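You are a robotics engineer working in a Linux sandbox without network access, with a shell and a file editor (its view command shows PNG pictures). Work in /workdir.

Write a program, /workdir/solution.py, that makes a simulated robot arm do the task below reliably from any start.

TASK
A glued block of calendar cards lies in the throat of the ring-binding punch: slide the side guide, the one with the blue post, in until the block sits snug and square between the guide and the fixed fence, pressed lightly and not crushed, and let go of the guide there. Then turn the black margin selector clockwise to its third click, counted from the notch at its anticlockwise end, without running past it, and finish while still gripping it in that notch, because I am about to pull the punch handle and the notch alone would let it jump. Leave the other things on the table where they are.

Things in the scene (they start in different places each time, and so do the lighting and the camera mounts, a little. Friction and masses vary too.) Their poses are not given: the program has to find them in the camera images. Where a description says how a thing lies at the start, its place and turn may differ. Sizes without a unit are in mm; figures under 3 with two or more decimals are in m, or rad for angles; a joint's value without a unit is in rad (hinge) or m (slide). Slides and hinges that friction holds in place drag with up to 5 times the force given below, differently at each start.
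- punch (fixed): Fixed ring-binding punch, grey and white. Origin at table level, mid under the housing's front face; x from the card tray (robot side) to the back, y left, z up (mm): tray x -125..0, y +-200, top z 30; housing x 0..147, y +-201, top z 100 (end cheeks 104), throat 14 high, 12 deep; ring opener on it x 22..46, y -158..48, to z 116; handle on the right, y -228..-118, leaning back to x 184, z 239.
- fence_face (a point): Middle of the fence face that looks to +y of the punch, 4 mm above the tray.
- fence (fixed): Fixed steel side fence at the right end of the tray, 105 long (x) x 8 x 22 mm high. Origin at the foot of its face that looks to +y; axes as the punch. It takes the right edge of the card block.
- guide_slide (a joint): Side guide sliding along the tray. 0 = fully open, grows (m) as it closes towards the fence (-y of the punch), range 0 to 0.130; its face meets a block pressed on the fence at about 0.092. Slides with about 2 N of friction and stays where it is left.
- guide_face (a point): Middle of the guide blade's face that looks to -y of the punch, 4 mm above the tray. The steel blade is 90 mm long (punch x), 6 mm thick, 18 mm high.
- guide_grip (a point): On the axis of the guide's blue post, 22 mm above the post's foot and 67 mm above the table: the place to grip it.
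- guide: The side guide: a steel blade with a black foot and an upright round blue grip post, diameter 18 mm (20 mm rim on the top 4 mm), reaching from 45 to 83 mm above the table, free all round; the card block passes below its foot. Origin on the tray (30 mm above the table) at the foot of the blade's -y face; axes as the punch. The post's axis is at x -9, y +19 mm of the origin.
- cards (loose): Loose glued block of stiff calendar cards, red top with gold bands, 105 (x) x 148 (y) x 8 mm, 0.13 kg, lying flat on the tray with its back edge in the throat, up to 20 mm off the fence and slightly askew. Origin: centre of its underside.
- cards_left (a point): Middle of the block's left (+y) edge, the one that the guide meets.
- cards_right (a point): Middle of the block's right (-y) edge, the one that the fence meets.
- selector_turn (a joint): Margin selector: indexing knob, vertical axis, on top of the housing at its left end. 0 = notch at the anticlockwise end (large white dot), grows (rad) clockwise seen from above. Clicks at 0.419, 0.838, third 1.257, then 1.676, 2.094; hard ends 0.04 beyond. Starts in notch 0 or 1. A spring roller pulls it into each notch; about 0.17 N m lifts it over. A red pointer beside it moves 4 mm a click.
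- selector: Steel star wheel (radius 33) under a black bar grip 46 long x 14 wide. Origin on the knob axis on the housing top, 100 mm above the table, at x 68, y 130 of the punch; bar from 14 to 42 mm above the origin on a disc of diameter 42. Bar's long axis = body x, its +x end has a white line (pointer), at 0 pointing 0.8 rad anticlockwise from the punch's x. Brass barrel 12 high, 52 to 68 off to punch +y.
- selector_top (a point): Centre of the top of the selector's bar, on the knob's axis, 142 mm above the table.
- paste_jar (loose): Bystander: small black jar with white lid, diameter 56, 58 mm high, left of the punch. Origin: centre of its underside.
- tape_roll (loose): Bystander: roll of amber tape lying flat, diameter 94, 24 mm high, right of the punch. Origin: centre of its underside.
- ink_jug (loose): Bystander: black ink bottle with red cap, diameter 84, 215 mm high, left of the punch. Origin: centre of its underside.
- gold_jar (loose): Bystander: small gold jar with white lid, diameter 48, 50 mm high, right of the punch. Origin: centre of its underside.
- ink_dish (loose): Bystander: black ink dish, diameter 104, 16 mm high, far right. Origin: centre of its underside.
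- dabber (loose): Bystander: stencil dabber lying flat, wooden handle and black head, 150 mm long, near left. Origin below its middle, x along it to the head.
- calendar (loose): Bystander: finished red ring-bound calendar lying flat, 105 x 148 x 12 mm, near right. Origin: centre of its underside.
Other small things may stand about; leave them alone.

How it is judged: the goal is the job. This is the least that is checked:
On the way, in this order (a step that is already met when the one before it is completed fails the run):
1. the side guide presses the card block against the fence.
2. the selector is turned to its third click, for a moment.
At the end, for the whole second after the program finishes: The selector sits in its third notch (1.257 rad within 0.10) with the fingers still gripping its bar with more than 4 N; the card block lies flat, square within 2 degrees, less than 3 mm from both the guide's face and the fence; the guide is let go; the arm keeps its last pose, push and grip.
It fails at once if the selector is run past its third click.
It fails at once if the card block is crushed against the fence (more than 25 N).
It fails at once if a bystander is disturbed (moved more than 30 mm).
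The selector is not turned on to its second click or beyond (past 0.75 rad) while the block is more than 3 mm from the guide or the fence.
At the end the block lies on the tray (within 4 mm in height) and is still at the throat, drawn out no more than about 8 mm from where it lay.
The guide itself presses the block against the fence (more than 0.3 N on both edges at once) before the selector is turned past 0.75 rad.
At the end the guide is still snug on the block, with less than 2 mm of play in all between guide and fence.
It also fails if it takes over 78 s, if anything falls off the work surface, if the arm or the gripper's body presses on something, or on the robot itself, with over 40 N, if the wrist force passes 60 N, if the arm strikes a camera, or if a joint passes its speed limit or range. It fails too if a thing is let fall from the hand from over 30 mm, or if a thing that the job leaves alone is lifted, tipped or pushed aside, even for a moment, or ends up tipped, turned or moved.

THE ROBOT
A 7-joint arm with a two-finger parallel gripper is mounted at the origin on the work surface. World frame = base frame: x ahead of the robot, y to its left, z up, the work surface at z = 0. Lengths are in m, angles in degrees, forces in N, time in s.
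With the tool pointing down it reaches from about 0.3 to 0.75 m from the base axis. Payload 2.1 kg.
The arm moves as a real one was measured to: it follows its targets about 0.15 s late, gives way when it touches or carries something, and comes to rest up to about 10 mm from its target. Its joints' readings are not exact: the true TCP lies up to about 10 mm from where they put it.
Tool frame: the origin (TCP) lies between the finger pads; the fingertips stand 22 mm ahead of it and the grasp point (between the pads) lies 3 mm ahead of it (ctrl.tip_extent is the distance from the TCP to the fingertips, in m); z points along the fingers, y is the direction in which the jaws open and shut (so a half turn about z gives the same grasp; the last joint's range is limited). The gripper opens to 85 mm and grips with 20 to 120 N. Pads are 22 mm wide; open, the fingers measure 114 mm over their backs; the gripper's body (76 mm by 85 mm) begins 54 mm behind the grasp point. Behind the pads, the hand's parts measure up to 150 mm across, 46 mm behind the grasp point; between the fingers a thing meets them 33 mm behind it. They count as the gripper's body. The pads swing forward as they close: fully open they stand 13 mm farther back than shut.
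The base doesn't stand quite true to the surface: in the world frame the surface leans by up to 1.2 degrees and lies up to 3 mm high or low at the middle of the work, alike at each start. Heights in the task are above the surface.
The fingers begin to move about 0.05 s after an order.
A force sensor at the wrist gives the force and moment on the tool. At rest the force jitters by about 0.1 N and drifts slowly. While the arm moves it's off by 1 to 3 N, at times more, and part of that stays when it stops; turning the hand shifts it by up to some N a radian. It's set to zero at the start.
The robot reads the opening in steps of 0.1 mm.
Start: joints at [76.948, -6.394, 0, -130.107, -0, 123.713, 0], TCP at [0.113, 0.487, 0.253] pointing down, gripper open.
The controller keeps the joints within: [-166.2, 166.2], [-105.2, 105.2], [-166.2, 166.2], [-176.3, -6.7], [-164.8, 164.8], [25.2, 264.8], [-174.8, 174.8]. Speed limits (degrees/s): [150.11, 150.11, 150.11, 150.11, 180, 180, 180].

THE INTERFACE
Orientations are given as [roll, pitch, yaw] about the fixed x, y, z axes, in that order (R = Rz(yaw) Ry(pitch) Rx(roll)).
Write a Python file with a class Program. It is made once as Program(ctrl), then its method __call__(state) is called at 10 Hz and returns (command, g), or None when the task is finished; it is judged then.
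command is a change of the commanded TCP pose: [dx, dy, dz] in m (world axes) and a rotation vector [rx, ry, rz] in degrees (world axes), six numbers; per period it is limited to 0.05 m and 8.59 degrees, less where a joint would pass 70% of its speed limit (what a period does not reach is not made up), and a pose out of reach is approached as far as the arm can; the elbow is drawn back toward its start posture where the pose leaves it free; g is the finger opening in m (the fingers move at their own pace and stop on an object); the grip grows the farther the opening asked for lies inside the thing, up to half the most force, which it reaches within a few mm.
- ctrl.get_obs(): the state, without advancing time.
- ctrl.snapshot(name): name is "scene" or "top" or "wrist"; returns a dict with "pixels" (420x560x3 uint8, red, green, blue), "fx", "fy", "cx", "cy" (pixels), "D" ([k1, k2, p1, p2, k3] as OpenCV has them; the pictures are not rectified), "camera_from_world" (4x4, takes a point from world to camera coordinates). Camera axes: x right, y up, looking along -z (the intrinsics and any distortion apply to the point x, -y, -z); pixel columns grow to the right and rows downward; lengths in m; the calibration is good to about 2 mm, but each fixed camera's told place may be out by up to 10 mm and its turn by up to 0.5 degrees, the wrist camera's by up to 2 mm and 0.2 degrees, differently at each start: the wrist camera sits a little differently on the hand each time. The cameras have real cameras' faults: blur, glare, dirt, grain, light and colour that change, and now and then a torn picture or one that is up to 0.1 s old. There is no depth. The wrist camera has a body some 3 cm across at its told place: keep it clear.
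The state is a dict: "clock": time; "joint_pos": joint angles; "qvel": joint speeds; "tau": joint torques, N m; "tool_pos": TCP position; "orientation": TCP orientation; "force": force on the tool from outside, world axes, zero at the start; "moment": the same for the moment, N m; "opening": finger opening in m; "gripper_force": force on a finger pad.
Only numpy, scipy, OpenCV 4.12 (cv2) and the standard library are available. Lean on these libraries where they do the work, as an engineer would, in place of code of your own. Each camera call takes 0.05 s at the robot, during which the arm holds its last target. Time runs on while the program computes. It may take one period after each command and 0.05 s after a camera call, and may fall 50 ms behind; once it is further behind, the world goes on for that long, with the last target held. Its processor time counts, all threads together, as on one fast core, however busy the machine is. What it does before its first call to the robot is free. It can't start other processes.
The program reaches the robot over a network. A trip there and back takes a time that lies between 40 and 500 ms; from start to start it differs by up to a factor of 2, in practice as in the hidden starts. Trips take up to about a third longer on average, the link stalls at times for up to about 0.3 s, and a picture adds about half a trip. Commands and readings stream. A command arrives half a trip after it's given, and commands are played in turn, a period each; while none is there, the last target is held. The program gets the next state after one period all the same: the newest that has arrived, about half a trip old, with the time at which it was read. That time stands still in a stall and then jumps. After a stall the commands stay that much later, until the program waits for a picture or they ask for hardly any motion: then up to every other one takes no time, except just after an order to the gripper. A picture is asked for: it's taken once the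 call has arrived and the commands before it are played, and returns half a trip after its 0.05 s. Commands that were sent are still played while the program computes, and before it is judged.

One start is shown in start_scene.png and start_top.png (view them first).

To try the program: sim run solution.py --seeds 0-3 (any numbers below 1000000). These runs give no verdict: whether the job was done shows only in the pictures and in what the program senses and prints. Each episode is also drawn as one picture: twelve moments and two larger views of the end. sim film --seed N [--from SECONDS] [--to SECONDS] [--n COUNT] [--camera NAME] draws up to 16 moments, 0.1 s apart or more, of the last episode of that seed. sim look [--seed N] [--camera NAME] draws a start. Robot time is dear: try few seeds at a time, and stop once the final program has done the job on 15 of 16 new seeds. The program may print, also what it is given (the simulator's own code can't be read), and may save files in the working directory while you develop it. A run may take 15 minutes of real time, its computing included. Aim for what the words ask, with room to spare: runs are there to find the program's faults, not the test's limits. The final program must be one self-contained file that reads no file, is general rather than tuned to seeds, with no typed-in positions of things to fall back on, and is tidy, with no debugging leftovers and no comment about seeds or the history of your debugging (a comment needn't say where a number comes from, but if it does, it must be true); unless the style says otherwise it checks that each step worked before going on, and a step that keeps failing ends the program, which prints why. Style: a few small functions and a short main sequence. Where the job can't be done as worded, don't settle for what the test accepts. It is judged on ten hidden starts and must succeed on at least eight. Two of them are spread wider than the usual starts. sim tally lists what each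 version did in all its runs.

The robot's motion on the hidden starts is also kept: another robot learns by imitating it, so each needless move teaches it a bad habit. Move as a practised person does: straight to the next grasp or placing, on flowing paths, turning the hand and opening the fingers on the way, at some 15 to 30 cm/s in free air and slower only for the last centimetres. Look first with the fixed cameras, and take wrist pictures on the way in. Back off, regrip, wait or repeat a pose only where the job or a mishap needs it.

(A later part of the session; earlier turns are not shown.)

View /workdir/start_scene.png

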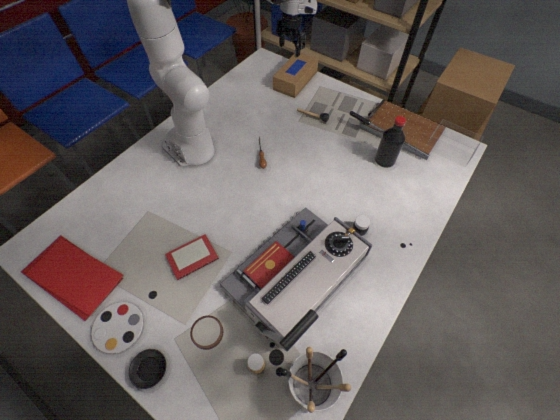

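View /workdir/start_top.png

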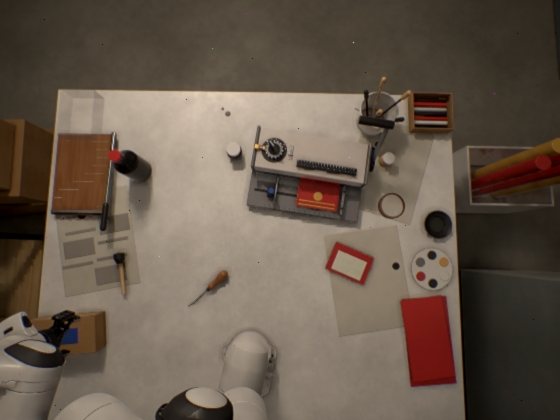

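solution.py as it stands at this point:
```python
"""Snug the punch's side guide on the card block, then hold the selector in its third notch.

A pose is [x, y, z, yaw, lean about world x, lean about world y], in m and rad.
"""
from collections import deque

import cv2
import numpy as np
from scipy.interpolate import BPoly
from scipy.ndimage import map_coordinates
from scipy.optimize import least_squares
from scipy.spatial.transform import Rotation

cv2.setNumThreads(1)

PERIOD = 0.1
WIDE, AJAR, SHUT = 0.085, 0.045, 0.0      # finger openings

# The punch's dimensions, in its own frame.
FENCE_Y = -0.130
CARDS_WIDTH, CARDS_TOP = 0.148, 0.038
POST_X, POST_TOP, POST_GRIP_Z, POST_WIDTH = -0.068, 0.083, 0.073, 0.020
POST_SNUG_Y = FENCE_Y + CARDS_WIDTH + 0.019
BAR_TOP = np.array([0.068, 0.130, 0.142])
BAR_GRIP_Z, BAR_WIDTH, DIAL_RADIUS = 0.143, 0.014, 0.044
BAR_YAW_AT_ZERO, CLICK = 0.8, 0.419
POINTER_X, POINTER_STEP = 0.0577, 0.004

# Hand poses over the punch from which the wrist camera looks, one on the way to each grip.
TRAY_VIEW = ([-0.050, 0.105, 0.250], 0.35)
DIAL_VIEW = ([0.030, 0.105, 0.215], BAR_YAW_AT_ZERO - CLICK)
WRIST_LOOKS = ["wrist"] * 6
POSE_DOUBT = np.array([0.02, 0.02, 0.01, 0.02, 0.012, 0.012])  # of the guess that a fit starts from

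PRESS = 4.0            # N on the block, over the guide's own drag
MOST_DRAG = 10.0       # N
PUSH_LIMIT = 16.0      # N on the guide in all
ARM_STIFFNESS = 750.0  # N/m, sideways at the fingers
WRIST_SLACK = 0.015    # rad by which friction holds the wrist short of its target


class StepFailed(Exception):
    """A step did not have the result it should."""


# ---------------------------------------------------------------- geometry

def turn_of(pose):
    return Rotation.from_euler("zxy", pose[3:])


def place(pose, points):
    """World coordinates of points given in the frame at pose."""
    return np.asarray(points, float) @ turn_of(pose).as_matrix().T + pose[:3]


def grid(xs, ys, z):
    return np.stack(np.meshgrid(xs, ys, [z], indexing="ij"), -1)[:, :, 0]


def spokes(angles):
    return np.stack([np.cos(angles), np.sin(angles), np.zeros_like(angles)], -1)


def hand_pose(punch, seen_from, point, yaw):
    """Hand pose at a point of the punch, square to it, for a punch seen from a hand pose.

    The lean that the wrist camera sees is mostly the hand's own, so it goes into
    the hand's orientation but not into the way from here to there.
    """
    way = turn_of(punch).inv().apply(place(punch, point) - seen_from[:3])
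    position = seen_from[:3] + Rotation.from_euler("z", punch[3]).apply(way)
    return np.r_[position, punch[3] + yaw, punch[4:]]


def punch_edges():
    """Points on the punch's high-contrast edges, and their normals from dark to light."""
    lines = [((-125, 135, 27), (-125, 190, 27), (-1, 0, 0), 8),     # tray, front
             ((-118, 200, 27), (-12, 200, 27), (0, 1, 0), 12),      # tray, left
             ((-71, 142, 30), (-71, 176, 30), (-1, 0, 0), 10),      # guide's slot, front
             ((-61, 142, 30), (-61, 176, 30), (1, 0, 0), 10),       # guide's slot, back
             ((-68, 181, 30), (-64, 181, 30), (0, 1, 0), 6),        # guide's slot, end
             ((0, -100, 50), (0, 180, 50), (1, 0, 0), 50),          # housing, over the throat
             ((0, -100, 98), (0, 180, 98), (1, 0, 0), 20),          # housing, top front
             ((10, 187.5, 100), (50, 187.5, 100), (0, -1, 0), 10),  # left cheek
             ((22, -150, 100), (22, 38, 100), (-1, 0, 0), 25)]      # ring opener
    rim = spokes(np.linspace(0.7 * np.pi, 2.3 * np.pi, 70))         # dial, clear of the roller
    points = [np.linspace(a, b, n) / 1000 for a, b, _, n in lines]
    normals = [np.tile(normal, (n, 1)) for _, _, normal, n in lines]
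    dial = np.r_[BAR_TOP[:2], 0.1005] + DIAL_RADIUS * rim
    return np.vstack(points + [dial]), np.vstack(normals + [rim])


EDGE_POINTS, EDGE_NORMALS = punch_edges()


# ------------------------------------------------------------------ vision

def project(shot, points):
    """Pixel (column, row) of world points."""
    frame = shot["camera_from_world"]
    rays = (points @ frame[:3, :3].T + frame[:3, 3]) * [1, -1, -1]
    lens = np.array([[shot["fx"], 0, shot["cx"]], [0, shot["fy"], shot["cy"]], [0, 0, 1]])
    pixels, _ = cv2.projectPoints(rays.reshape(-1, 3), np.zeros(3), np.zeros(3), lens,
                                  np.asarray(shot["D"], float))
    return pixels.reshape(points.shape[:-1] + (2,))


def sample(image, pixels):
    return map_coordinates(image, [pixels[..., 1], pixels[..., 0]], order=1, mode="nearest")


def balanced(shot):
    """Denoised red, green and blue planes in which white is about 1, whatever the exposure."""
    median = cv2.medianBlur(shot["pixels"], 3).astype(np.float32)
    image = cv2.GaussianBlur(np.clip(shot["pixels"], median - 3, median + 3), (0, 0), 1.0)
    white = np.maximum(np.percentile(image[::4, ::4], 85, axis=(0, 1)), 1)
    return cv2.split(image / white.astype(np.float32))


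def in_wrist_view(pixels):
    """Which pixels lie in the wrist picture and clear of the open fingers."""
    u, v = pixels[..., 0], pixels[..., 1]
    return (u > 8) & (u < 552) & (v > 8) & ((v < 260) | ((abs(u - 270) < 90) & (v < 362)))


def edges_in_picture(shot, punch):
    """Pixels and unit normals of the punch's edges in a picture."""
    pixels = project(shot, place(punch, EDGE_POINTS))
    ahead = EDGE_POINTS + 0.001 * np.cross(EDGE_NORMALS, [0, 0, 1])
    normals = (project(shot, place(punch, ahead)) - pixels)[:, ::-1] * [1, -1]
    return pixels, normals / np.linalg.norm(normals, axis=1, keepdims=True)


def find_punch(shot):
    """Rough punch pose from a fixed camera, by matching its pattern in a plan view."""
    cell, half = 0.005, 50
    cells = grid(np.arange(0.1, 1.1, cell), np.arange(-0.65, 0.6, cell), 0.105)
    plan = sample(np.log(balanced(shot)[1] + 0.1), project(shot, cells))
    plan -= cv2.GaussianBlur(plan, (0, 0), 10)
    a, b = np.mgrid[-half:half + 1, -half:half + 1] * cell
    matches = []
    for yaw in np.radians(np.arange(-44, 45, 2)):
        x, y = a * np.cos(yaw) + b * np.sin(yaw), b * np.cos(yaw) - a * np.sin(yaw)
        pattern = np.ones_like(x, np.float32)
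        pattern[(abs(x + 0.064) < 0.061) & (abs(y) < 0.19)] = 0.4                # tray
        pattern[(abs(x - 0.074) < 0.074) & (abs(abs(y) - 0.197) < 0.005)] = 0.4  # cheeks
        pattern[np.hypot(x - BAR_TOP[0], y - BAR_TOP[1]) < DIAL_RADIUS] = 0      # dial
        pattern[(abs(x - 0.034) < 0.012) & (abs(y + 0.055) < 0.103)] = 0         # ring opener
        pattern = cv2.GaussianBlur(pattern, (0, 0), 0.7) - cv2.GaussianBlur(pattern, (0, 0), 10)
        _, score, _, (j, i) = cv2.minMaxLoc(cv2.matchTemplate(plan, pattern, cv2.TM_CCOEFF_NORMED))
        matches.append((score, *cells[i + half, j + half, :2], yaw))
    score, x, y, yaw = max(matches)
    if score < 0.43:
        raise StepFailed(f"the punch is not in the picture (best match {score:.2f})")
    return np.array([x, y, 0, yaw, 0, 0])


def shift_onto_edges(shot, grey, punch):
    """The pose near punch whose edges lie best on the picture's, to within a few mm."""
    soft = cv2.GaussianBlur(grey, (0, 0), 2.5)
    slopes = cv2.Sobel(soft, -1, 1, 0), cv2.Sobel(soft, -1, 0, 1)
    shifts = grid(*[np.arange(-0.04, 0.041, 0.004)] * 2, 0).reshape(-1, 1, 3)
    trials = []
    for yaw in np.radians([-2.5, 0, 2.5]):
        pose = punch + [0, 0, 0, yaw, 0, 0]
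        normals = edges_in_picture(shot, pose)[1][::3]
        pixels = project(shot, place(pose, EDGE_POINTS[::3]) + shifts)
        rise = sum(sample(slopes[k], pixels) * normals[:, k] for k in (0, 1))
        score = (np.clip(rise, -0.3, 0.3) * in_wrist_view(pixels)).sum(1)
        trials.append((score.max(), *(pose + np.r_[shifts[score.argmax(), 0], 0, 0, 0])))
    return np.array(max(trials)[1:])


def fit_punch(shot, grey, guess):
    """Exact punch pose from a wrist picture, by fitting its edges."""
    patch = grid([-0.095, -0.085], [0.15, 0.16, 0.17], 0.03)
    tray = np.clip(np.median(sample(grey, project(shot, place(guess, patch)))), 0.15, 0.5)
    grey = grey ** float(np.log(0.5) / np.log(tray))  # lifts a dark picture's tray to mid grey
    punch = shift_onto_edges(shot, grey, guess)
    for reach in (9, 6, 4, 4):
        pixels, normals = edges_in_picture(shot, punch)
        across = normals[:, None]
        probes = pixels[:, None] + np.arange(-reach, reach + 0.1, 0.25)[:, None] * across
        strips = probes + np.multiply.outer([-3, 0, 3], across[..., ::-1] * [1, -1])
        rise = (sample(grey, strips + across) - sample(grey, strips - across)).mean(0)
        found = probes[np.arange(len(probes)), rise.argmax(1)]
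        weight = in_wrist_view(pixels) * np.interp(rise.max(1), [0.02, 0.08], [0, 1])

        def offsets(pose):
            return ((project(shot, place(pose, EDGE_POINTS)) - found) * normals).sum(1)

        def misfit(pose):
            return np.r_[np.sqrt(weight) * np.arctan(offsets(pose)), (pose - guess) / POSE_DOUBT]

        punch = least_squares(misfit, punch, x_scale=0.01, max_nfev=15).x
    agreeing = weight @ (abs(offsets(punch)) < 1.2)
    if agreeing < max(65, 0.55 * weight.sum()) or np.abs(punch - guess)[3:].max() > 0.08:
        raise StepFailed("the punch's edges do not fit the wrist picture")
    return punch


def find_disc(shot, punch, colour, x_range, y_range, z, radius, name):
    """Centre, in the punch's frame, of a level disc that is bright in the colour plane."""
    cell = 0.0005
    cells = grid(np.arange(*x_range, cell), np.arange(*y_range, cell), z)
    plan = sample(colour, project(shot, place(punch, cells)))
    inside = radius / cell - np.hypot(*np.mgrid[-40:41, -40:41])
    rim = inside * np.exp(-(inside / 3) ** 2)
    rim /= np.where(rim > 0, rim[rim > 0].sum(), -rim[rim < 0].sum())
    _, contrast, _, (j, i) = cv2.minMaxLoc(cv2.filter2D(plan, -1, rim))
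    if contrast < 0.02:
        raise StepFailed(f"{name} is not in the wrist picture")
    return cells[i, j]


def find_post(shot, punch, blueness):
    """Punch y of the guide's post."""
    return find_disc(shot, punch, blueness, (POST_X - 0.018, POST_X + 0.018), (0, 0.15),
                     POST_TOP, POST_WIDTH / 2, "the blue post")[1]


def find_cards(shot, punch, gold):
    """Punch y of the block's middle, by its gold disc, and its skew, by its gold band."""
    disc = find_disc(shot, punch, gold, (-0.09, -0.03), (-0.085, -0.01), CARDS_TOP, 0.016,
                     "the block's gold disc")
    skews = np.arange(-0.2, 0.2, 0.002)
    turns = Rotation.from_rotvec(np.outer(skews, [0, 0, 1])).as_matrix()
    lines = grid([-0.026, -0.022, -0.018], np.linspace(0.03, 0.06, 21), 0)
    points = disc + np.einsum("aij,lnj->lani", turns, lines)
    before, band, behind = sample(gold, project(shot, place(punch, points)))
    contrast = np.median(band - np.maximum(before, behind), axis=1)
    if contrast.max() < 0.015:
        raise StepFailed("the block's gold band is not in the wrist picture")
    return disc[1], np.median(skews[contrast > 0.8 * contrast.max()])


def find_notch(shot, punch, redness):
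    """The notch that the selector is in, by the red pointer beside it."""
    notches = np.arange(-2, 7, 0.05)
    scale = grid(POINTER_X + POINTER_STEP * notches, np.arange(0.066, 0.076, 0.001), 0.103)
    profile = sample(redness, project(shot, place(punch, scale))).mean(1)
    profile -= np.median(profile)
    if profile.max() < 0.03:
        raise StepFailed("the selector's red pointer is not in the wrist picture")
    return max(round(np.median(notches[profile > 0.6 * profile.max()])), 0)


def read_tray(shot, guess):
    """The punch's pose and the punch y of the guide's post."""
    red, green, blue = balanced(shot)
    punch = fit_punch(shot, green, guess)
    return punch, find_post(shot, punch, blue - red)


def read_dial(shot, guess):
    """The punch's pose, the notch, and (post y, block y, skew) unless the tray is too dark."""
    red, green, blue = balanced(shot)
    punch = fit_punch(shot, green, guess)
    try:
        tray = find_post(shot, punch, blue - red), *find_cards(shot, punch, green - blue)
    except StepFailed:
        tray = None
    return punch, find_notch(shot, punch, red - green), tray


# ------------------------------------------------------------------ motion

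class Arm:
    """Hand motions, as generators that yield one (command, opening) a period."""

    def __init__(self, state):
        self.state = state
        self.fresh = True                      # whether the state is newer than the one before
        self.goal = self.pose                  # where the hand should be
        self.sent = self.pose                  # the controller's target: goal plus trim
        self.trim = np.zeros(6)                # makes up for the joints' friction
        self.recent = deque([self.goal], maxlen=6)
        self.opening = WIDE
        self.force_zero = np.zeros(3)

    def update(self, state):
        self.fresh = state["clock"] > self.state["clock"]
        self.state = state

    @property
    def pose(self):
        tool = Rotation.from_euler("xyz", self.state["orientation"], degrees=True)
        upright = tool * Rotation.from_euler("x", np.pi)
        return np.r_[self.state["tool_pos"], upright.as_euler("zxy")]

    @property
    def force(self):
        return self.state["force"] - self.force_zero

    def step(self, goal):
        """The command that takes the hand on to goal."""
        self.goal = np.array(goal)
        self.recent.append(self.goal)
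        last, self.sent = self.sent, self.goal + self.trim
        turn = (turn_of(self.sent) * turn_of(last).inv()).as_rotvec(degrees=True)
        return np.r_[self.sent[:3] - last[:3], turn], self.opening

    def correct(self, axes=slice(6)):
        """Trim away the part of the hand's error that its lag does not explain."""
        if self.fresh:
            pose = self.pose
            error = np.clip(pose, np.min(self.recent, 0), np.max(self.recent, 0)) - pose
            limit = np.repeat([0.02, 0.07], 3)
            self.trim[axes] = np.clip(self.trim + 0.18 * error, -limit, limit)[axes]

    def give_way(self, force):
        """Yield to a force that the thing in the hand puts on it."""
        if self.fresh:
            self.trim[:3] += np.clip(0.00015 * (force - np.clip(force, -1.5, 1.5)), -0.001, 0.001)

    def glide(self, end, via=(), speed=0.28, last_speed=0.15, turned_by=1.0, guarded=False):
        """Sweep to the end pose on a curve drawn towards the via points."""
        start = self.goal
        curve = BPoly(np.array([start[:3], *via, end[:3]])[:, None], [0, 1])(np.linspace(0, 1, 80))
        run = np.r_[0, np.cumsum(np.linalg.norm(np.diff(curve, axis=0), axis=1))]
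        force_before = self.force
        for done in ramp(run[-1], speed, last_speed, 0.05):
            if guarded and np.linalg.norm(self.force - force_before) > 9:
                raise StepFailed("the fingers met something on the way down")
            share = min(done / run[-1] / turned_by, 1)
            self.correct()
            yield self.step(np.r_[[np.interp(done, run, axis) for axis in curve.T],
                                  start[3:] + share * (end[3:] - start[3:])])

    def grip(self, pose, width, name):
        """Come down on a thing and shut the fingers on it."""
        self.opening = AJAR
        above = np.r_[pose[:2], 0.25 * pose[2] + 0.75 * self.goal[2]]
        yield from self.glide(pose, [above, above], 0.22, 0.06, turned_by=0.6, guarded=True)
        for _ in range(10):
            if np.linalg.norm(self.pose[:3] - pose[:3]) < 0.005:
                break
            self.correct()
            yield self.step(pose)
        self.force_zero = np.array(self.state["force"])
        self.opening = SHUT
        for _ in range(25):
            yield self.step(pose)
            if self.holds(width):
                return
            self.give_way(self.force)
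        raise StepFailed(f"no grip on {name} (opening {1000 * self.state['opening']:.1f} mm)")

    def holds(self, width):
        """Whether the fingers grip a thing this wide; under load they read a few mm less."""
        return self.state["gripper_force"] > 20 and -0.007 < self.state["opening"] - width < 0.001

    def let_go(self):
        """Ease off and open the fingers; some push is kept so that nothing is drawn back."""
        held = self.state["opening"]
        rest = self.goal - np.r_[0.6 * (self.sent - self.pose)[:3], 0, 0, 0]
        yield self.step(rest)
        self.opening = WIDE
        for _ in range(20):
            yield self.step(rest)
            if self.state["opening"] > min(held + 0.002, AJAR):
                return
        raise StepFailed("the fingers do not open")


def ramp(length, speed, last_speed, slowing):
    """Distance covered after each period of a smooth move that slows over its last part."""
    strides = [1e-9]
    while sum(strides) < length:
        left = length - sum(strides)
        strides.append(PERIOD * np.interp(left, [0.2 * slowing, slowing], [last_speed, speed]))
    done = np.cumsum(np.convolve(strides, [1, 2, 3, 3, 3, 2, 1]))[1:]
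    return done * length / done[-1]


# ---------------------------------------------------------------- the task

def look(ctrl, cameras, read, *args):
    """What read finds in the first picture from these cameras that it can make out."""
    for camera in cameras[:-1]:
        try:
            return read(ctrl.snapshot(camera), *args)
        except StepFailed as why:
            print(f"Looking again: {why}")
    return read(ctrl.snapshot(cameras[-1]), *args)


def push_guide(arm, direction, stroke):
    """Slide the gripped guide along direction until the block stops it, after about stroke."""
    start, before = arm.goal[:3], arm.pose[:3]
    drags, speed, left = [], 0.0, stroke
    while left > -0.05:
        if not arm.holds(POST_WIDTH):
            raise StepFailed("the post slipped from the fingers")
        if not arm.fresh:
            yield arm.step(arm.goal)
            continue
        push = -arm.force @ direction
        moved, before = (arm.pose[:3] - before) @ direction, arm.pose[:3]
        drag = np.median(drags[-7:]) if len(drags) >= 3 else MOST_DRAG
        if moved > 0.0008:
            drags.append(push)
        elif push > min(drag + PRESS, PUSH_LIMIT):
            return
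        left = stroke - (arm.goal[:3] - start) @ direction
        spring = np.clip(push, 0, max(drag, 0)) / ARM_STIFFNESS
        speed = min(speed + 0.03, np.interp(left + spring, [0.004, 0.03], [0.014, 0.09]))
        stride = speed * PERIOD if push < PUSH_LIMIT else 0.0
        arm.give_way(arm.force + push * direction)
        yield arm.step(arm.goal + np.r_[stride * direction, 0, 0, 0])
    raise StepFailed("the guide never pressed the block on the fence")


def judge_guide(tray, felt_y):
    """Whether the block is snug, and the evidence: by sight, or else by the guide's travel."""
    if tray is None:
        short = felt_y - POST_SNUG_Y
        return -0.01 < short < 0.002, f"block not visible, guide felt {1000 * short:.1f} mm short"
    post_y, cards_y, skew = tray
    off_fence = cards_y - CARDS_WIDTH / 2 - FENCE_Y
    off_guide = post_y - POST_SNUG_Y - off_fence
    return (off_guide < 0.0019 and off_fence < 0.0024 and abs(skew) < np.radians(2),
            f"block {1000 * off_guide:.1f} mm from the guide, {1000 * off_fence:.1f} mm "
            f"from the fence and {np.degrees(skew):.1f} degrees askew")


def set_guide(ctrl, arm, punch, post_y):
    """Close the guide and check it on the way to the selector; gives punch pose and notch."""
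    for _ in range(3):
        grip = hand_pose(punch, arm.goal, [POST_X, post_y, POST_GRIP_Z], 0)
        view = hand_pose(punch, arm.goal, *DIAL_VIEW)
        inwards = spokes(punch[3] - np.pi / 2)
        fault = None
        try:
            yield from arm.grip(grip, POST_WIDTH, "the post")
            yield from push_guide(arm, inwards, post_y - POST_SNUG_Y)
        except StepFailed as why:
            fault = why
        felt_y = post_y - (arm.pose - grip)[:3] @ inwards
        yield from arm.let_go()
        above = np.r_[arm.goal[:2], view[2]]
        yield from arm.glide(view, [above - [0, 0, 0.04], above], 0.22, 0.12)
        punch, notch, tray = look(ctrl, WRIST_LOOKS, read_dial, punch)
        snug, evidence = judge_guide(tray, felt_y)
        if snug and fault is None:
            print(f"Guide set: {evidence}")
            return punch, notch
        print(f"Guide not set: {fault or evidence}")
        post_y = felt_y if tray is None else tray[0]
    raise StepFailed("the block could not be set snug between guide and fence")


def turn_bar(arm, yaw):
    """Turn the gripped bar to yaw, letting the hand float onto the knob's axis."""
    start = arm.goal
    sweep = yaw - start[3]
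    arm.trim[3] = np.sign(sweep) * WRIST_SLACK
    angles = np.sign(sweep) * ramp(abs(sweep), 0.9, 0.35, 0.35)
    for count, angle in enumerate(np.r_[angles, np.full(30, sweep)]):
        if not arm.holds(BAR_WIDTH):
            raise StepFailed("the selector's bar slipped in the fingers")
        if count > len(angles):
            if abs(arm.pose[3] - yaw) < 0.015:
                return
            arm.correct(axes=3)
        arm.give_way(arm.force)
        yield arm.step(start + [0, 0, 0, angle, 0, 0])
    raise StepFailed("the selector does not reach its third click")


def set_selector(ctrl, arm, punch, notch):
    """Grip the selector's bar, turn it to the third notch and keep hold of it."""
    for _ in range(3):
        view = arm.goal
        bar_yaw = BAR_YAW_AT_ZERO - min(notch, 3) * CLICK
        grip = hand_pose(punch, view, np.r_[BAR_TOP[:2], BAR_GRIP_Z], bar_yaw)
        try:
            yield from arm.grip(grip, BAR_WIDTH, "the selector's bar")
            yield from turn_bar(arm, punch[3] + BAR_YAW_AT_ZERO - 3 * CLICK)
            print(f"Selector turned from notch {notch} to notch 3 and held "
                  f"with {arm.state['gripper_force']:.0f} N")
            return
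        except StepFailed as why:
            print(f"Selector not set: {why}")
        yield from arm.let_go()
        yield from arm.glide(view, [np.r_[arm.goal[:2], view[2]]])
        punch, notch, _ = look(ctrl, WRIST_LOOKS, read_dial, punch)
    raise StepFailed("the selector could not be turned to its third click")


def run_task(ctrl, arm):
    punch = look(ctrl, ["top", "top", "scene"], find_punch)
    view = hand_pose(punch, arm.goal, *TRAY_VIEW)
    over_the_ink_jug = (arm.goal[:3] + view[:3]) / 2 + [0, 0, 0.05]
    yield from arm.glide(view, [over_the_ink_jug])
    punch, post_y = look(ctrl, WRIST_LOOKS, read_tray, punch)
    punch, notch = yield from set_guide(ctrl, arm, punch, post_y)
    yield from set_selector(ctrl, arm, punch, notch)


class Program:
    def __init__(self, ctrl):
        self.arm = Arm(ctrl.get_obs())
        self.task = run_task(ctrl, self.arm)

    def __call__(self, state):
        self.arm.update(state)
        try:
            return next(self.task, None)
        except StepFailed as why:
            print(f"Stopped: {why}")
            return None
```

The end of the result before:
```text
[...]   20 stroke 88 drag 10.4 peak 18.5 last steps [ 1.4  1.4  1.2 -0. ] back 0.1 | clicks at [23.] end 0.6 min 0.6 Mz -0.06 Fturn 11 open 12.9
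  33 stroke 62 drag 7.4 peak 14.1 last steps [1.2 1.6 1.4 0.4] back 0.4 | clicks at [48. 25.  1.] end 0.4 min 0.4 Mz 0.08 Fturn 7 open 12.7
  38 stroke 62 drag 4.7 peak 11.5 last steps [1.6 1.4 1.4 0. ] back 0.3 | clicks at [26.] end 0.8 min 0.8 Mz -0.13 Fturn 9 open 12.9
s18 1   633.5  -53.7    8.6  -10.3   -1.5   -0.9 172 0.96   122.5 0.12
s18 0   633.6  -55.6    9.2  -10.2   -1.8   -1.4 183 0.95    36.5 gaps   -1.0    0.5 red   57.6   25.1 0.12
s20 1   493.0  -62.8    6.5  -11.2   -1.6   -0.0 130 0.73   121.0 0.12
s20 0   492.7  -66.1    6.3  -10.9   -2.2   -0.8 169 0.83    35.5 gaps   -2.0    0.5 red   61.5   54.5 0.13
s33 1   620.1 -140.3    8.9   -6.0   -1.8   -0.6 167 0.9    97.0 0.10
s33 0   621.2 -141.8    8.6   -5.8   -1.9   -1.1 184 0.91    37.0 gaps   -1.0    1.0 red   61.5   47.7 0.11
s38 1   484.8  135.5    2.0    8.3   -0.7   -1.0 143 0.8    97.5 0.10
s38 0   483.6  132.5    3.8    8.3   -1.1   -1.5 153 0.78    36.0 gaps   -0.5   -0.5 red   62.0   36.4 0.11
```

```bash
cd /workdir; python3 - <<'E'
s=open('solution.py').read()
a='''            print(f"Selector turned from notch {notch} to notch 3 and held "
                  f"with {arm.state['gripper_force']:.0f} N")
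'''
assert a in s
s=s.replace(a,'''            turn = punch[3] + BAR_YAW_AT_ZERO - arm.pose[3]
            print(f"Selector turned from notch {notch} to notch 3 ({turn:.3f} rad) and held "
                  f"with {arm.state['gripper_force']:.0f} N")
''')
open('solution.py','w').write(s)
E
cat solution.py; awk 'length>100' solution.py; python3 -m pyflakes solution.py 2>&1 | head -3
```

View /workdir/pics/film_20_38.png

```text
"""Snug the punch's side guide on the card block, then hold the selector in its third notch.

A pose is [x, y, z, yaw, lean about world x, lean about world y], in m and rad.
"""
from collections import deque

import cv2
import numpy as np
from scipy.interpolate import BPoly
from scipy.ndimage import map_coordinates
from scipy.optimize import least_squares
from scipy.spatial.transform import Rotation

cv2.setNumThreads(1)

PERIOD = 0.1
WIDE, AJAR, SHUT = 0.085, 0.045, 0.0      # finger openings

# The punch's dimensions, in its own frame.
FENCE_Y = -0.130
CARDS_WIDTH, CARDS_TOP = 0.148, 0.038
POST_X, POST_TOP, POST_GRIP_Z, POST_WIDTH = -0.068, 0.083, 0.073, 0.020
POST_SNUG_Y = FENCE_Y + CARDS_WIDTH + 0.019
BAR_TOP = np.array([0.068, 0.130, 0.142])
BAR_GRIP_Z, BAR_WIDTH, DIAL_RADIUS = 0.143, 0.014, 0.044
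BAR_YAW_AT_ZERO, CLICK = 0.8, 0.419
POINTER_X, POINTER_STEP = 0.0577, 0.004

# Hand poses over the punch from which the wrist camera looks, one on the way to each grip.
TRAY_VIEW = ([-0.050, 0.105, 0.250], 0.35)
DIAL_VIEW = ([0.030, 0.105, 0.215], BAR_YAW_AT_ZERO - CLICK)
WRIST_LOOKS = ["wrist"] * 6
POSE_DOUBT = np.array([0.02, 0.02, 0.01, 0.02, 0.012, 0.012])  # of the guess that a fit starts from

PRESS = 4.0            # N on the block, over the guide's own drag
MOST_DRAG = 10.0       # N
PUSH_LIMIT = 16.0      # N on the guide in all
ARM_STIFFNESS = 750.0  # N/m, sideways at the fingers
WRIST_SLACK = 0.015    # rad by which friction holds the wrist short of its target


class StepFailed(Exception):
    """A step did not have the result it should."""


# ---------------------------------------------------------------- geometry

def turn_of(pose):
    return Rotation.from_euler("zxy", pose[3:])


def place(pose, points):
    """World coordinates of points given in the frame at pose."""
    return np.asarray(points, float) @ turn_of(pose).as_matrix().T + pose[:3]


def grid(xs, ys, z):
    return np.stack(np.meshgrid(xs, ys, [z], indexing="ij"), -1)[:, :, 0]


def spokes(angles):
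    return np.stack([np.cos(angles), np.sin(angles), np.zeros_like(angles)], -1)


def hand_pose(punch, seen_from, point, yaw):
    """Hand pose at a point of the punch, square to it, for a punch seen from a hand pose.

    The lean that the wrist camera sees is mostly the hand's own, so it goes into
    the hand's orientation but not into the way from here to there.
    """
    way = turn_of(punch).inv().apply(place(punch, point) - seen_from[:3])
    position = seen_from[:3] + Rotation.from_euler("z", punch[3]).apply(way)
    return np.r_[position, punch[3] + yaw, punch[4:]]


def punch_edges():
    """Points on the punch's high-contrast edges, and their normals from dark to light."""
    lines = [((-125, 135, 27), (-125, 190, 27), (-1, 0, 0), 8),     # tray, front
             ((-118, 200, 27), (-12, 200, 27), (0, 1, 0), 12),      # tray, left
             ((-71, 142, 30), (-71, 176, 30), (-1, 0, 0), 10),      # guide's slot, front
             ((-61, 142, 30), (-61, 176, 30), (1, 0, 0), 10),       # guide's slot, back
             ((-68, 181, 30), (-64, 181, 30), (0, 1, 0), 6),        # guide's slot, end
             ((0, -100, 50), (0, 180, 50), (1, 0, 0), 50),          # housing, over the throat
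             ((0, -100, 98), (0, 180, 98), (1, 0, 0), 20),          # housing, top front
             ((10, 187.5, 100), (50, 187.5, 100), (0, -1, 0), 10),  # left cheek
             ((22, -150, 100), (22, 38, 100), (-1, 0, 0), 25)]      # ring opener
    rim = spokes(np.linspace(0.7 * np.pi, 2.3 * np.pi, 70))         # dial, clear of the roller
    points = [np.linspace(a, b, n) / 1000 for a, b, _, n in lines]
    normals = [np.tile(normal, (n, 1)) for _, _, normal, n in lines]
    dial = np.r_[BAR_TOP[:2], 0.1005] + DIAL_RADIUS * rim
    return np.vstack(points + [dial]), np.vstack(normals + [rim])


EDGE_POINTS, EDGE_NORMALS = punch_edges()


# ------------------------------------------------------------------ vision

def project(shot, points):
    """Pixel (column, row) of world points."""
    frame = shot["camera_from_world"]
    rays = (points @ frame[:3, :3].T + frame[:3, 3]) * [1, -1, -1]
    lens = np.array([[shot["fx"], 0, shot["cx"]], [0, shot["fy"], shot["cy"]], [0, 0, 1]])
    pixels, _ = cv2.projectPoints(rays.reshape(-1, 3), np.zeros(3), np.zeros(3), lens,
                                  np.asarray(shot["D"], float))
    return pixels.reshape(points.shape[:-1] + (2,))


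def sample(image, pixels):
    return map_coordinates(image, [pixels[..., 1], pixels[..., 0]], order=1, mode="nearest")


def balanced(shot):
    """Denoised red, green and blue planes in which white is about 1, whatever the exposure."""
    median = cv2.medianBlur(shot["pixels"], 3).astype(np.float32)
    image = cv2.GaussianBlur(np.clip(shot["pixels"], median - 3, median + 3), (0, 0), 1.0)
    white = np.maximum(np.percentile(image[::4, ::4], 85, axis=(0, 1)), 1)
    return cv2.split(image / white.astype(np.float32))


def in_wrist_view(pixels):
    """Which pixels lie in the wrist picture and clear of the open fingers."""
    u, v = pixels[..., 0], pixels[..., 1]
    return (u > 8) & (u < 552) & (v > 8) & ((v < 260) | ((abs(u - 270) < 90) & (v < 362)))


def edges_in_picture(shot, punch):
    """Pixels and unit normals of the punch's edges in a picture."""
    pixels = project(shot, place(punch, EDGE_POINTS))
    ahead = EDGE_POINTS + 0.001 * np.cross(EDGE_NORMALS, [0, 0, 1])
    normals = (project(shot, place(punch, ahead)) - pixels)[:, ::-1] * [1, -1]
    return pixels, normals / np.linalg.norm(normals, axis=1, keepdims=True)


def find_punch(shot):
    """Rough punch pose from a fixed camera, by matching its pattern in a plan view."""
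    cell, half = 0.005, 50
    cells = grid(np.arange(0.1, 1.1, cell), np.arange(-0.65, 0.6, cell), 0.105)
    plan = sample(np.log(balanced(shot)[1] + 0.1), project(shot, cells))
    plan -= cv2.GaussianBlur(plan, (0, 0), 10)
    a, b = np.mgrid[-half:half + 1, -half:half + 1] * cell
    matches = []
    for yaw in np.radians(np.arange(-44, 45, 2)):
        x, y = a * np.cos(yaw) + b * np.sin(yaw), b * np.cos(yaw) - a * np.sin(yaw)
        pattern = np.ones_like(x, np.float32)
        pattern[(abs(x + 0.064) < 0.061) & (abs(y) < 0.19)] = 0.4                # tray
        pattern[(abs(x - 0.074) < 0.074) & (abs(abs(y) - 0.197) < 0.005)] = 0.4  # cheeks
        pattern[np.hypot(x - BAR_TOP[0], y - BAR_TOP[1]) < DIAL_RADIUS] = 0      # dial
        pattern[(abs(x - 0.034) < 0.012) & (abs(y + 0.055) < 0.103)] = 0         # ring opener
        pattern = cv2.GaussianBlur(pattern, (0, 0), 0.7) - cv2.GaussianBlur(pattern, (0, 0), 10)
        _, score, _, (j, i) = cv2.minMaxLoc(cv2.matchTemplate(plan, pattern, cv2.TM_CCOEFF_NORMED))
        matches.append((score, *cells[i + half, j + half, :2], yaw))
    score, x, y, yaw = max(matches)
    if score < 0.43:
        raise StepFailed(f"the punch is not in the picture (best match {score:.2f})")
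    return np.array([x, y, 0, yaw, 0, 0])


def shift_onto_edges(shot, grey, punch):
    """The pose near punch whose edges lie best on the picture's, to within a few mm."""
    soft = cv2.GaussianBlur(grey, (0, 0), 2.5)
    slopes = cv2.Sobel(soft, -1, 1, 0), cv2.Sobel(soft, -1, 0, 1)
    shifts = grid(*[np.arange(-0.04, 0.041, 0.004)] * 2, 0).reshape(-1, 1, 3)
    trials = []
    for yaw in np.radians([-2.5, 0, 2.5]):
        pose = punch + [0, 0, 0, yaw, 0, 0]
        normals = edges_in_picture(shot, pose)[1][::3]
        pixels = project(shot, place(pose, EDGE_POINTS[::3]) + shifts)
        rise = sum(sample(slopes[k], pixels) * normals[:, k] for k in (0, 1))
        score = (np.clip(rise, -0.3, 0.3) * in_wrist_view(pixels)).sum(1)
        trials.append((score.max(), *(pose + np.r_[shifts[score.argmax(), 0], 0, 0, 0])))
    return np.array(max(trials)[1:])


def fit_punch(shot, grey, guess):
    """Exact punch pose from a wrist picture, by fitting its edges."""
    patch = grid([-0.095, -0.085], [0.15, 0.16, 0.17], 0.03)
    tray = np.clip(np.median(sample(grey, project(shot, place(guess, patch)))), 0.15, 0.5)
    grey = grey ** float(np.log(0.5) / np.log(tray))  # lifts a dark picture's tray to mid grey
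    punch = shift_onto_edges(shot, grey, guess)
    for reach in (9, 6, 4, 4):
        pixels, normals = edges_in_picture(shot, punch)
        across = normals[:, None]
        probes = pixels[:, None] + np.arange(-reach, reach + 0.1, 0.25)[:, None] * across
        strips = probes + np.multiply.outer([-3, 0, 3], across[..., ::-1] * [1, -1])
        rise = (sample(grey, strips + across) - sample(grey, strips - across)).mean(0)
        found = probes[np.arange(len(probes)), rise.argmax(1)]
        weight = in_wrist_view(pixels) * np.interp(rise.max(1), [0.02, 0.08], [0, 1])

        def offsets(pose):
            return ((project(shot, place(pose, EDGE_POINTS)) - found) * normals).sum(1)

        def misfit(pose):
            return np.r_[np.sqrt(weight) * np.arctan(offsets(pose)), (pose - guess) / POSE_DOUBT]

        punch = least_squares(misfit, punch, x_scale=0.01, max_nfev=15).x
    agreeing = weight @ (abs(offsets(punch)) < 1.2)
    if agreeing < max(65, 0.55 * weight.sum()) or np.abs(punch - guess)[3:].max() > 0.08:
        raise StepFailed("the punch's edges do not fit the wrist picture")
    return punch


def find_disc(shot, punch, colour, x_range, y_range, z, radius, name):
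    """Centre, in the punch's frame, of a level disc that is bright in the colour plane."""
    cell = 0.0005
    cells = grid(np.arange(*x_range, cell), np.arange(*y_range, cell), z)
    plan = sample(colour, project(shot, place(punch, cells)))
    inside = radius / cell - np.hypot(*np.mgrid[-40:41, -40:41])
    rim = inside * np.exp(-(inside / 3) ** 2)
    rim /= np.where(rim > 0, rim[rim > 0].sum(), -rim[rim < 0].sum())
    _, contrast, _, (j, i) = cv2.minMaxLoc(cv2.filter2D(plan, -1, rim))
    if contrast < 0.02:
        raise StepFailed(f"{name} is not in the wrist picture")
    return cells[i, j]


def find_post(shot, punch, blueness):
    """Punch y of the guide's post."""
    return find_disc(shot, punch, blueness, (POST_X - 0.018, POST_X + 0.018), (0, 0.15),
                     POST_TOP, POST_WIDTH / 2, "the blue post")[1]


def find_cards(shot, punch, gold):
    """Punch y of the block's middle, by its gold disc, and its skew, by its gold band."""
    disc = find_disc(shot, punch, gold, (-0.09, -0.03), (-0.085, -0.01), CARDS_TOP, 0.016,
                     "the block's gold disc")
    skews = np.arange(-0.2, 0.2, 0.002)
    turns = Rotation.from_rotvec(np.outer(skews, [0, 0, 1])).as_matrix()
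    lines = grid([-0.026, -0.022, -0.018], np.linspace(0.03, 0.06, 21), 0)
    points = disc + np.einsum("aij,lnj->lani", turns, lines)
    before, band, behind = sample(gold, project(shot, place(punch, points)))
    contrast = np.median(band - np.maximum(before, behind), axis=1)
    if contrast.max() < 0.015:
        raise StepFailed("the block's gold band is not in the wrist picture")
    return disc[1], np.median(skews[contrast > 0.8 * contrast.max()])


def find_notch(shot, punch, redness):
    """The notch that the selector is in, by the red pointer beside it."""
    notches = np.arange(-2, 7, 0.05)
    scale = grid(POINTER_X + POINTER_STEP * notches, np.arange(0.066, 0.076, 0.001), 0.103)
    profile = sample(redness, project(shot, place(punch, scale))).mean(1)
    profile -= np.median(profile)
    if profile.max() < 0.03:
        raise StepFailed("the selector's red pointer is not in the wrist picture")
    return max(round(np.median(notches[profile > 0.6 * profile.max()])), 0)


def read_tray(shot, guess):
    """The punch's pose and the punch y of the guide's post."""
    red, green, blue = balanced(shot)
    punch = fit_punch(shot, green, guess)
    return punch, find_post(shot, punch, blue - red)


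def read_dial(shot, guess):
    """The punch's pose, the notch, and (post y, block y, skew) unless the tray is too dark."""
    red, green, blue = balanced(shot)
    punch = fit_punch(shot, green, guess)
    try:
        tray = find_post(shot, punch, blue - red), *find_cards(shot, punch, green - blue)
    except StepFailed:
        tray = None
    return punch, find_notch(shot, punch, red - green), tray


# ------------------------------------------------------------------ motion

class Arm:
    """Hand motions, as generators that yield one (command, opening) a period."""

    def __init__(self, state):
        self.state = state
        self.fresh = True                      # whether the state is newer than the one before
        self.goal = self.pose                  # where the hand should be
        self.sent = self.pose                  # the controller's target: goal plus trim
        self.trim = np.zeros(6)                # makes up for the joints' friction
        self.recent = deque([self.goal], maxlen=6)
        self.opening = WIDE
        self.force_zero = np.zeros(3)

    def update(self, state):
        self.fresh = state["clock"] > self.state["clock"]
        self.state = state

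    @property
    def pose(self):
        tool = Rotation.from_euler("xyz", self.state["orientation"], degrees=True)
        upright = tool * Rotation.from_euler("x", np.pi)
        return np.r_[self.state["tool_pos"], upright.as_euler("zxy")]

    @property
    def force(self):
        return self.state["force"] - self.force_zero

    def step(self, goal):
        """The command that takes the hand on to goal."""
        self.goal = np.array(goal)
        self.recent.append(self.goal)
        last, self.sent = self.sent, self.goal + self.trim
        turn = (turn_of(self.sent) * turn_of(last).inv()).as_rotvec(degrees=True)
        return np.r_[self.sent[:3] - last[:3], turn], self.opening

    def correct(self, axes=slice(6)):
        """Trim away the part of the hand's error that its lag does not explain."""
        if self.fresh:
            pose = self.pose
            error = np.clip(pose, np.min(self.recent, 0), np.max(self.recent, 0)) - pose
            limit = np.repeat([0.02, 0.07], 3)
            self.trim[axes] = np.clip(self.trim + 0.18 * error, -limit, limit)[axes]

    def give_way(self, force):
        """Yield to a force that the thing in the hand puts on it."""
        if self.fresh:
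            self.trim[:3] += np.clip(0.00015 * (force - np.clip(force, -1.5, 1.5)), -0.001, 0.001)

    def glide(self, end, via=(), speed=0.28, last_speed=0.15, turned_by=1.0, guarded=False):
        """Sweep to the end pose on a curve drawn towards the via points."""
        start = self.goal
        curve = BPoly(np.array([start[:3], *via, end[:3]])[:, None], [0, 1])(np.linspace(0, 1, 80))
        run = np.r_[0, np.cumsum(np.linalg.norm(np.diff(curve, axis=0), axis=1))]
        force_before = self.force
        for done in ramp(run[-1], speed, last_speed, 0.05):
            if guarded and np.linalg.norm(self.force - force_before) > 9:
                raise StepFailed("the fingers met something on the way down")
            share = min(done / run[-1] / turned_by, 1)
            self.correct()
            yield self.step(np.r_[[np.interp(done, run, axis) for axis in curve.T],
                                  start[3:] + share * (end[3:] - start[3:])])

    def grip(self, pose, width, name):
        """Come down on a thing and shut the fingers on it."""
        self.opening = AJAR
        above = np.r_[pose[:2], 0.25 * pose[2] + 0.75 * self.goal[2]]
        yield from self.glide(pose, [above, above], 0.22, 0.06, turned_by=0.6, guarded=True)
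        for _ in range(10):
            if np.linalg.norm(self.pose[:3] - pose[:3]) < 0.005:
                break
            self.correct()
            yield self.step(pose)
        self.force_zero = np.array(self.state["force"])
        self.opening = SHUT
        for _ in range(25):
            yield self.step(pose)
            if self.holds(width):
                return
            self.give_way(self.force)
        raise StepFailed(f"no grip on {name} (opening {1000 * self.state['opening']:.1f} mm)")

    def holds(self, width):
        """Whether the fingers grip a thing this wide; under load they read a few mm less."""
        return self.state["gripper_force"] > 20 and -0.007 < self.state["opening"] - width < 0.001

    def let_go(self):
        """Ease off and open the fingers; some push is kept so that nothing is drawn back."""
        held = self.state["opening"]
        rest = self.goal - np.r_[0.6 * (self.sent - self.pose)[:3], 0, 0, 0]
        yield self.step(rest)
        self.opening = WIDE
        for _ in range(20):
            yield self.step(rest)
            if self.state["opening"] > min(held + 0.002, AJAR):
                return
        raise StepFailed("the fingers do not open")


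def ramp(length, speed, last_speed, slowing):
    """Distance covered after each period of a smooth move that slows over its last part."""
    strides = [1e-9]
    while sum(strides) < length:
        left = length - sum(strides)
        strides.append(PERIOD * np.interp(left, [0.2 * slowing, slowing], [last_speed, speed]))
    done = np.cumsum(np.convolve(strides, [1, 2, 3, 3, 3, 2, 1]))[1:]
    return done * length / done[-1]


# ---------------------------------------------------------------- the task

def look(ctrl, cameras, read, *args):
    """What read finds in the first picture from these cameras that it can make out."""
    for camera in cameras[:-1]:
        try:
            return read(ctrl.snapshot(camera), *args)
        except StepFailed as why:
            print(f"Looking again: {why}")
    return read(ctrl.snapshot(cameras[-1]), *args)


def push_guide(arm, direction, stroke):
    """Slide the gripped guide along direction until the block stops it, after about stroke."""
    start, before = arm.goal[:3], arm.pose[:3]
    drags, speed, left = [], 0.0, stroke
    while left > -0.05:
        if not arm.holds(POST_WIDTH):
            raise StepFailed("the post slipped from the fingers")
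        if not arm.fresh:
            yield arm.step(arm.goal)
            continue
        push = -arm.force @ direction
        moved, before = (arm.pose[:3] - before) @ direction, arm.pose[:3]
        drag = np.median(drags[-7:]) if len(drags) >= 3 else MOST_DRAG
        if moved > 0.0008:
            drags.append(push)
        elif push > min(drag + PRESS, PUSH_LIMIT):
            return
        left = stroke - (arm.goal[:3] - start) @ direction
        spring = np.clip(push, 0, max(drag, 0)) / ARM_STIFFNESS
        speed = min(speed + 0.03, np.interp(left + spring, [0.004, 0.03], [0.014, 0.09]))
        stride = speed * PERIOD if push < PUSH_LIMIT else 0.0
        arm.give_way(arm.force + push * direction)
        yield arm.step(arm.goal + np.r_[stride * direction, 0, 0, 0])
    raise StepFailed("the guide never pressed the block on the fence")


def judge_guide(tray, felt_y):
    """Whether the block is snug, and the evidence: by sight, or else by the guide's travel."""
    if tray is None:
        short = felt_y - POST_SNUG_Y
        return -0.01 < short < 0.002, f"block not visible, guide felt {1000 * short:.1f} mm short"
    post_y, cards_y, skew = tray
    off_fence = cards_y - CARDS_WIDTH / 2 - FENCE_Y
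    off_guide = post_y - POST_SNUG_Y - off_fence
    return (off_guide < 0.0019 and off_fence < 0.0024 and abs(skew) < np.radians(2),
            f"block {1000 * off_guide:.1f} mm from the guide, {1000 * off_fence:.1f} mm "
            f"from the fence and {np.degrees(skew):.1f} degrees askew")


def set_guide(ctrl, arm, punch, post_y):
    """Close the guide and check it on the way to the selector; gives punch pose and notch."""
    for _ in range(3):
        grip = hand_pose(punch, arm.goal, [POST_X, post_y, POST_GRIP_Z], 0)
        view = hand_pose(punch, arm.goal, *DIAL_VIEW)
        inwards = spokes(punch[3] - np.pi / 2)
        fault = None
        try:
            yield from arm.grip(grip, POST_WIDTH, "the post")
            yield from push_guide(arm, inwards, post_y - POST_SNUG_Y)
        except StepFailed as why:
            fault = why
        felt_y = post_y - (arm.pose - grip)[:3] @ inwards
        yield from arm.let_go()
        above = np.r_[arm.goal[:2], view[2]]
        yield from arm.glide(view, [above - [0, 0, 0.04], above], 0.22, 0.12)
        punch, notch, tray = look(ctrl, WRIST_LOOKS, read_dial, punch)
        snug, evidence = judge_guide(tray, felt_y)
        if snug and fault is None:
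            print(f"Guide set: {evidence}")
            return punch, notch
        print(f"Guide not set: {fault or evidence}")
        post_y = felt_y if tray is None else tray[0]
    raise StepFailed("the block could not be set snug between guide and fence")


def turn_bar(arm, yaw):
    """Turn the gripped bar to yaw, letting the hand float onto the knob's axis."""
    start = arm.goal
    sweep = yaw - start[3]
    arm.trim[3] = np.sign(sweep) * WRIST_SLACK
    angles = np.sign(sweep) * ramp(abs(sweep), 0.9, 0.35, 0.35)
    for count, angle in enumerate(np.r_[angles, np.full(30, sweep)]):
        if not arm.holds(BAR_WIDTH):
            raise StepFailed("the selector's bar slipped in the fingers")
        if count > len(angles):
            if abs(arm.pose[3] - yaw) < 0.015:
                return
            arm.correct(axes=3)
        arm.give_way(arm.force)
        yield arm.step(start + [0, 0, 0, angle, 0, 0])
    raise StepFailed("the selector does not reach its third click")


def set_selector(ctrl, arm, punch, notch):
    """Grip the selector's bar, turn it to the third notch and keep hold of it."""
    for _ in range(3):
        view = arm.goal
        bar_yaw = BAR_YAW_AT_ZERO - min(notch, 3) * CLICK
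        grip = hand_pose(punch, view, np.r_[BAR_TOP[:2], BAR_GRIP_Z], bar_yaw)
        try:
            yield from arm.grip(grip, BAR_WIDTH, "the selector's bar")
            yield from turn_bar(arm, punch[3] + BAR_YAW_AT_ZERO - 3 * CLICK)
            turn = punch[3] + BAR_YAW_AT_ZERO - arm.pose[3]
            print(f"Selector turned from notch {notch} to notch 3 ({turn:.3f} rad) and held "
                  f"with {arm.state['gripper_force']:.0f} N")
            return
        except StepFailed as why:
            print(f"Selector not set: {why}")
        yield from arm.let_go()
        yield from arm.glide(view, [np.r_[arm.goal[:2], view[2]]])
        punch, notch, _ = look(ctrl, WRIST_LOOKS, read_dial, punch)
    raise StepFailed("the selector could not be turned to its third click")


def run_task(ctrl, arm):
    punch = look(ctrl, ["top", "top", "scene"], find_punch)
    view = hand_pose(punch, arm.goal, *TRAY_VIEW)
    over_the_ink_jug = (arm.goal[:3] + view[:3]) / 2 + [0, 0, 0.05]
    yield from arm.glide(view, [over_the_ink_jug])
    punch, post_y = look(ctrl, WRIST_LOOKS, read_tray, punch)
    punch, notch = yield from set_guide(ctrl, arm, punch, post_y)
    yield from set_selector(ctrl, arm, punch, notch)


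class Program:
    def __init__(self, ctrl):
        self.arm = Arm(ctrl.get_obs())
        self.task = run_task(ctrl, self.arm)

    def __call__(self, state):
        self.arm.update(state)
        try:
            return next(self.task, None)
        except StepFailed as why:
            print(f"Stopped: {why}")
            return None
```

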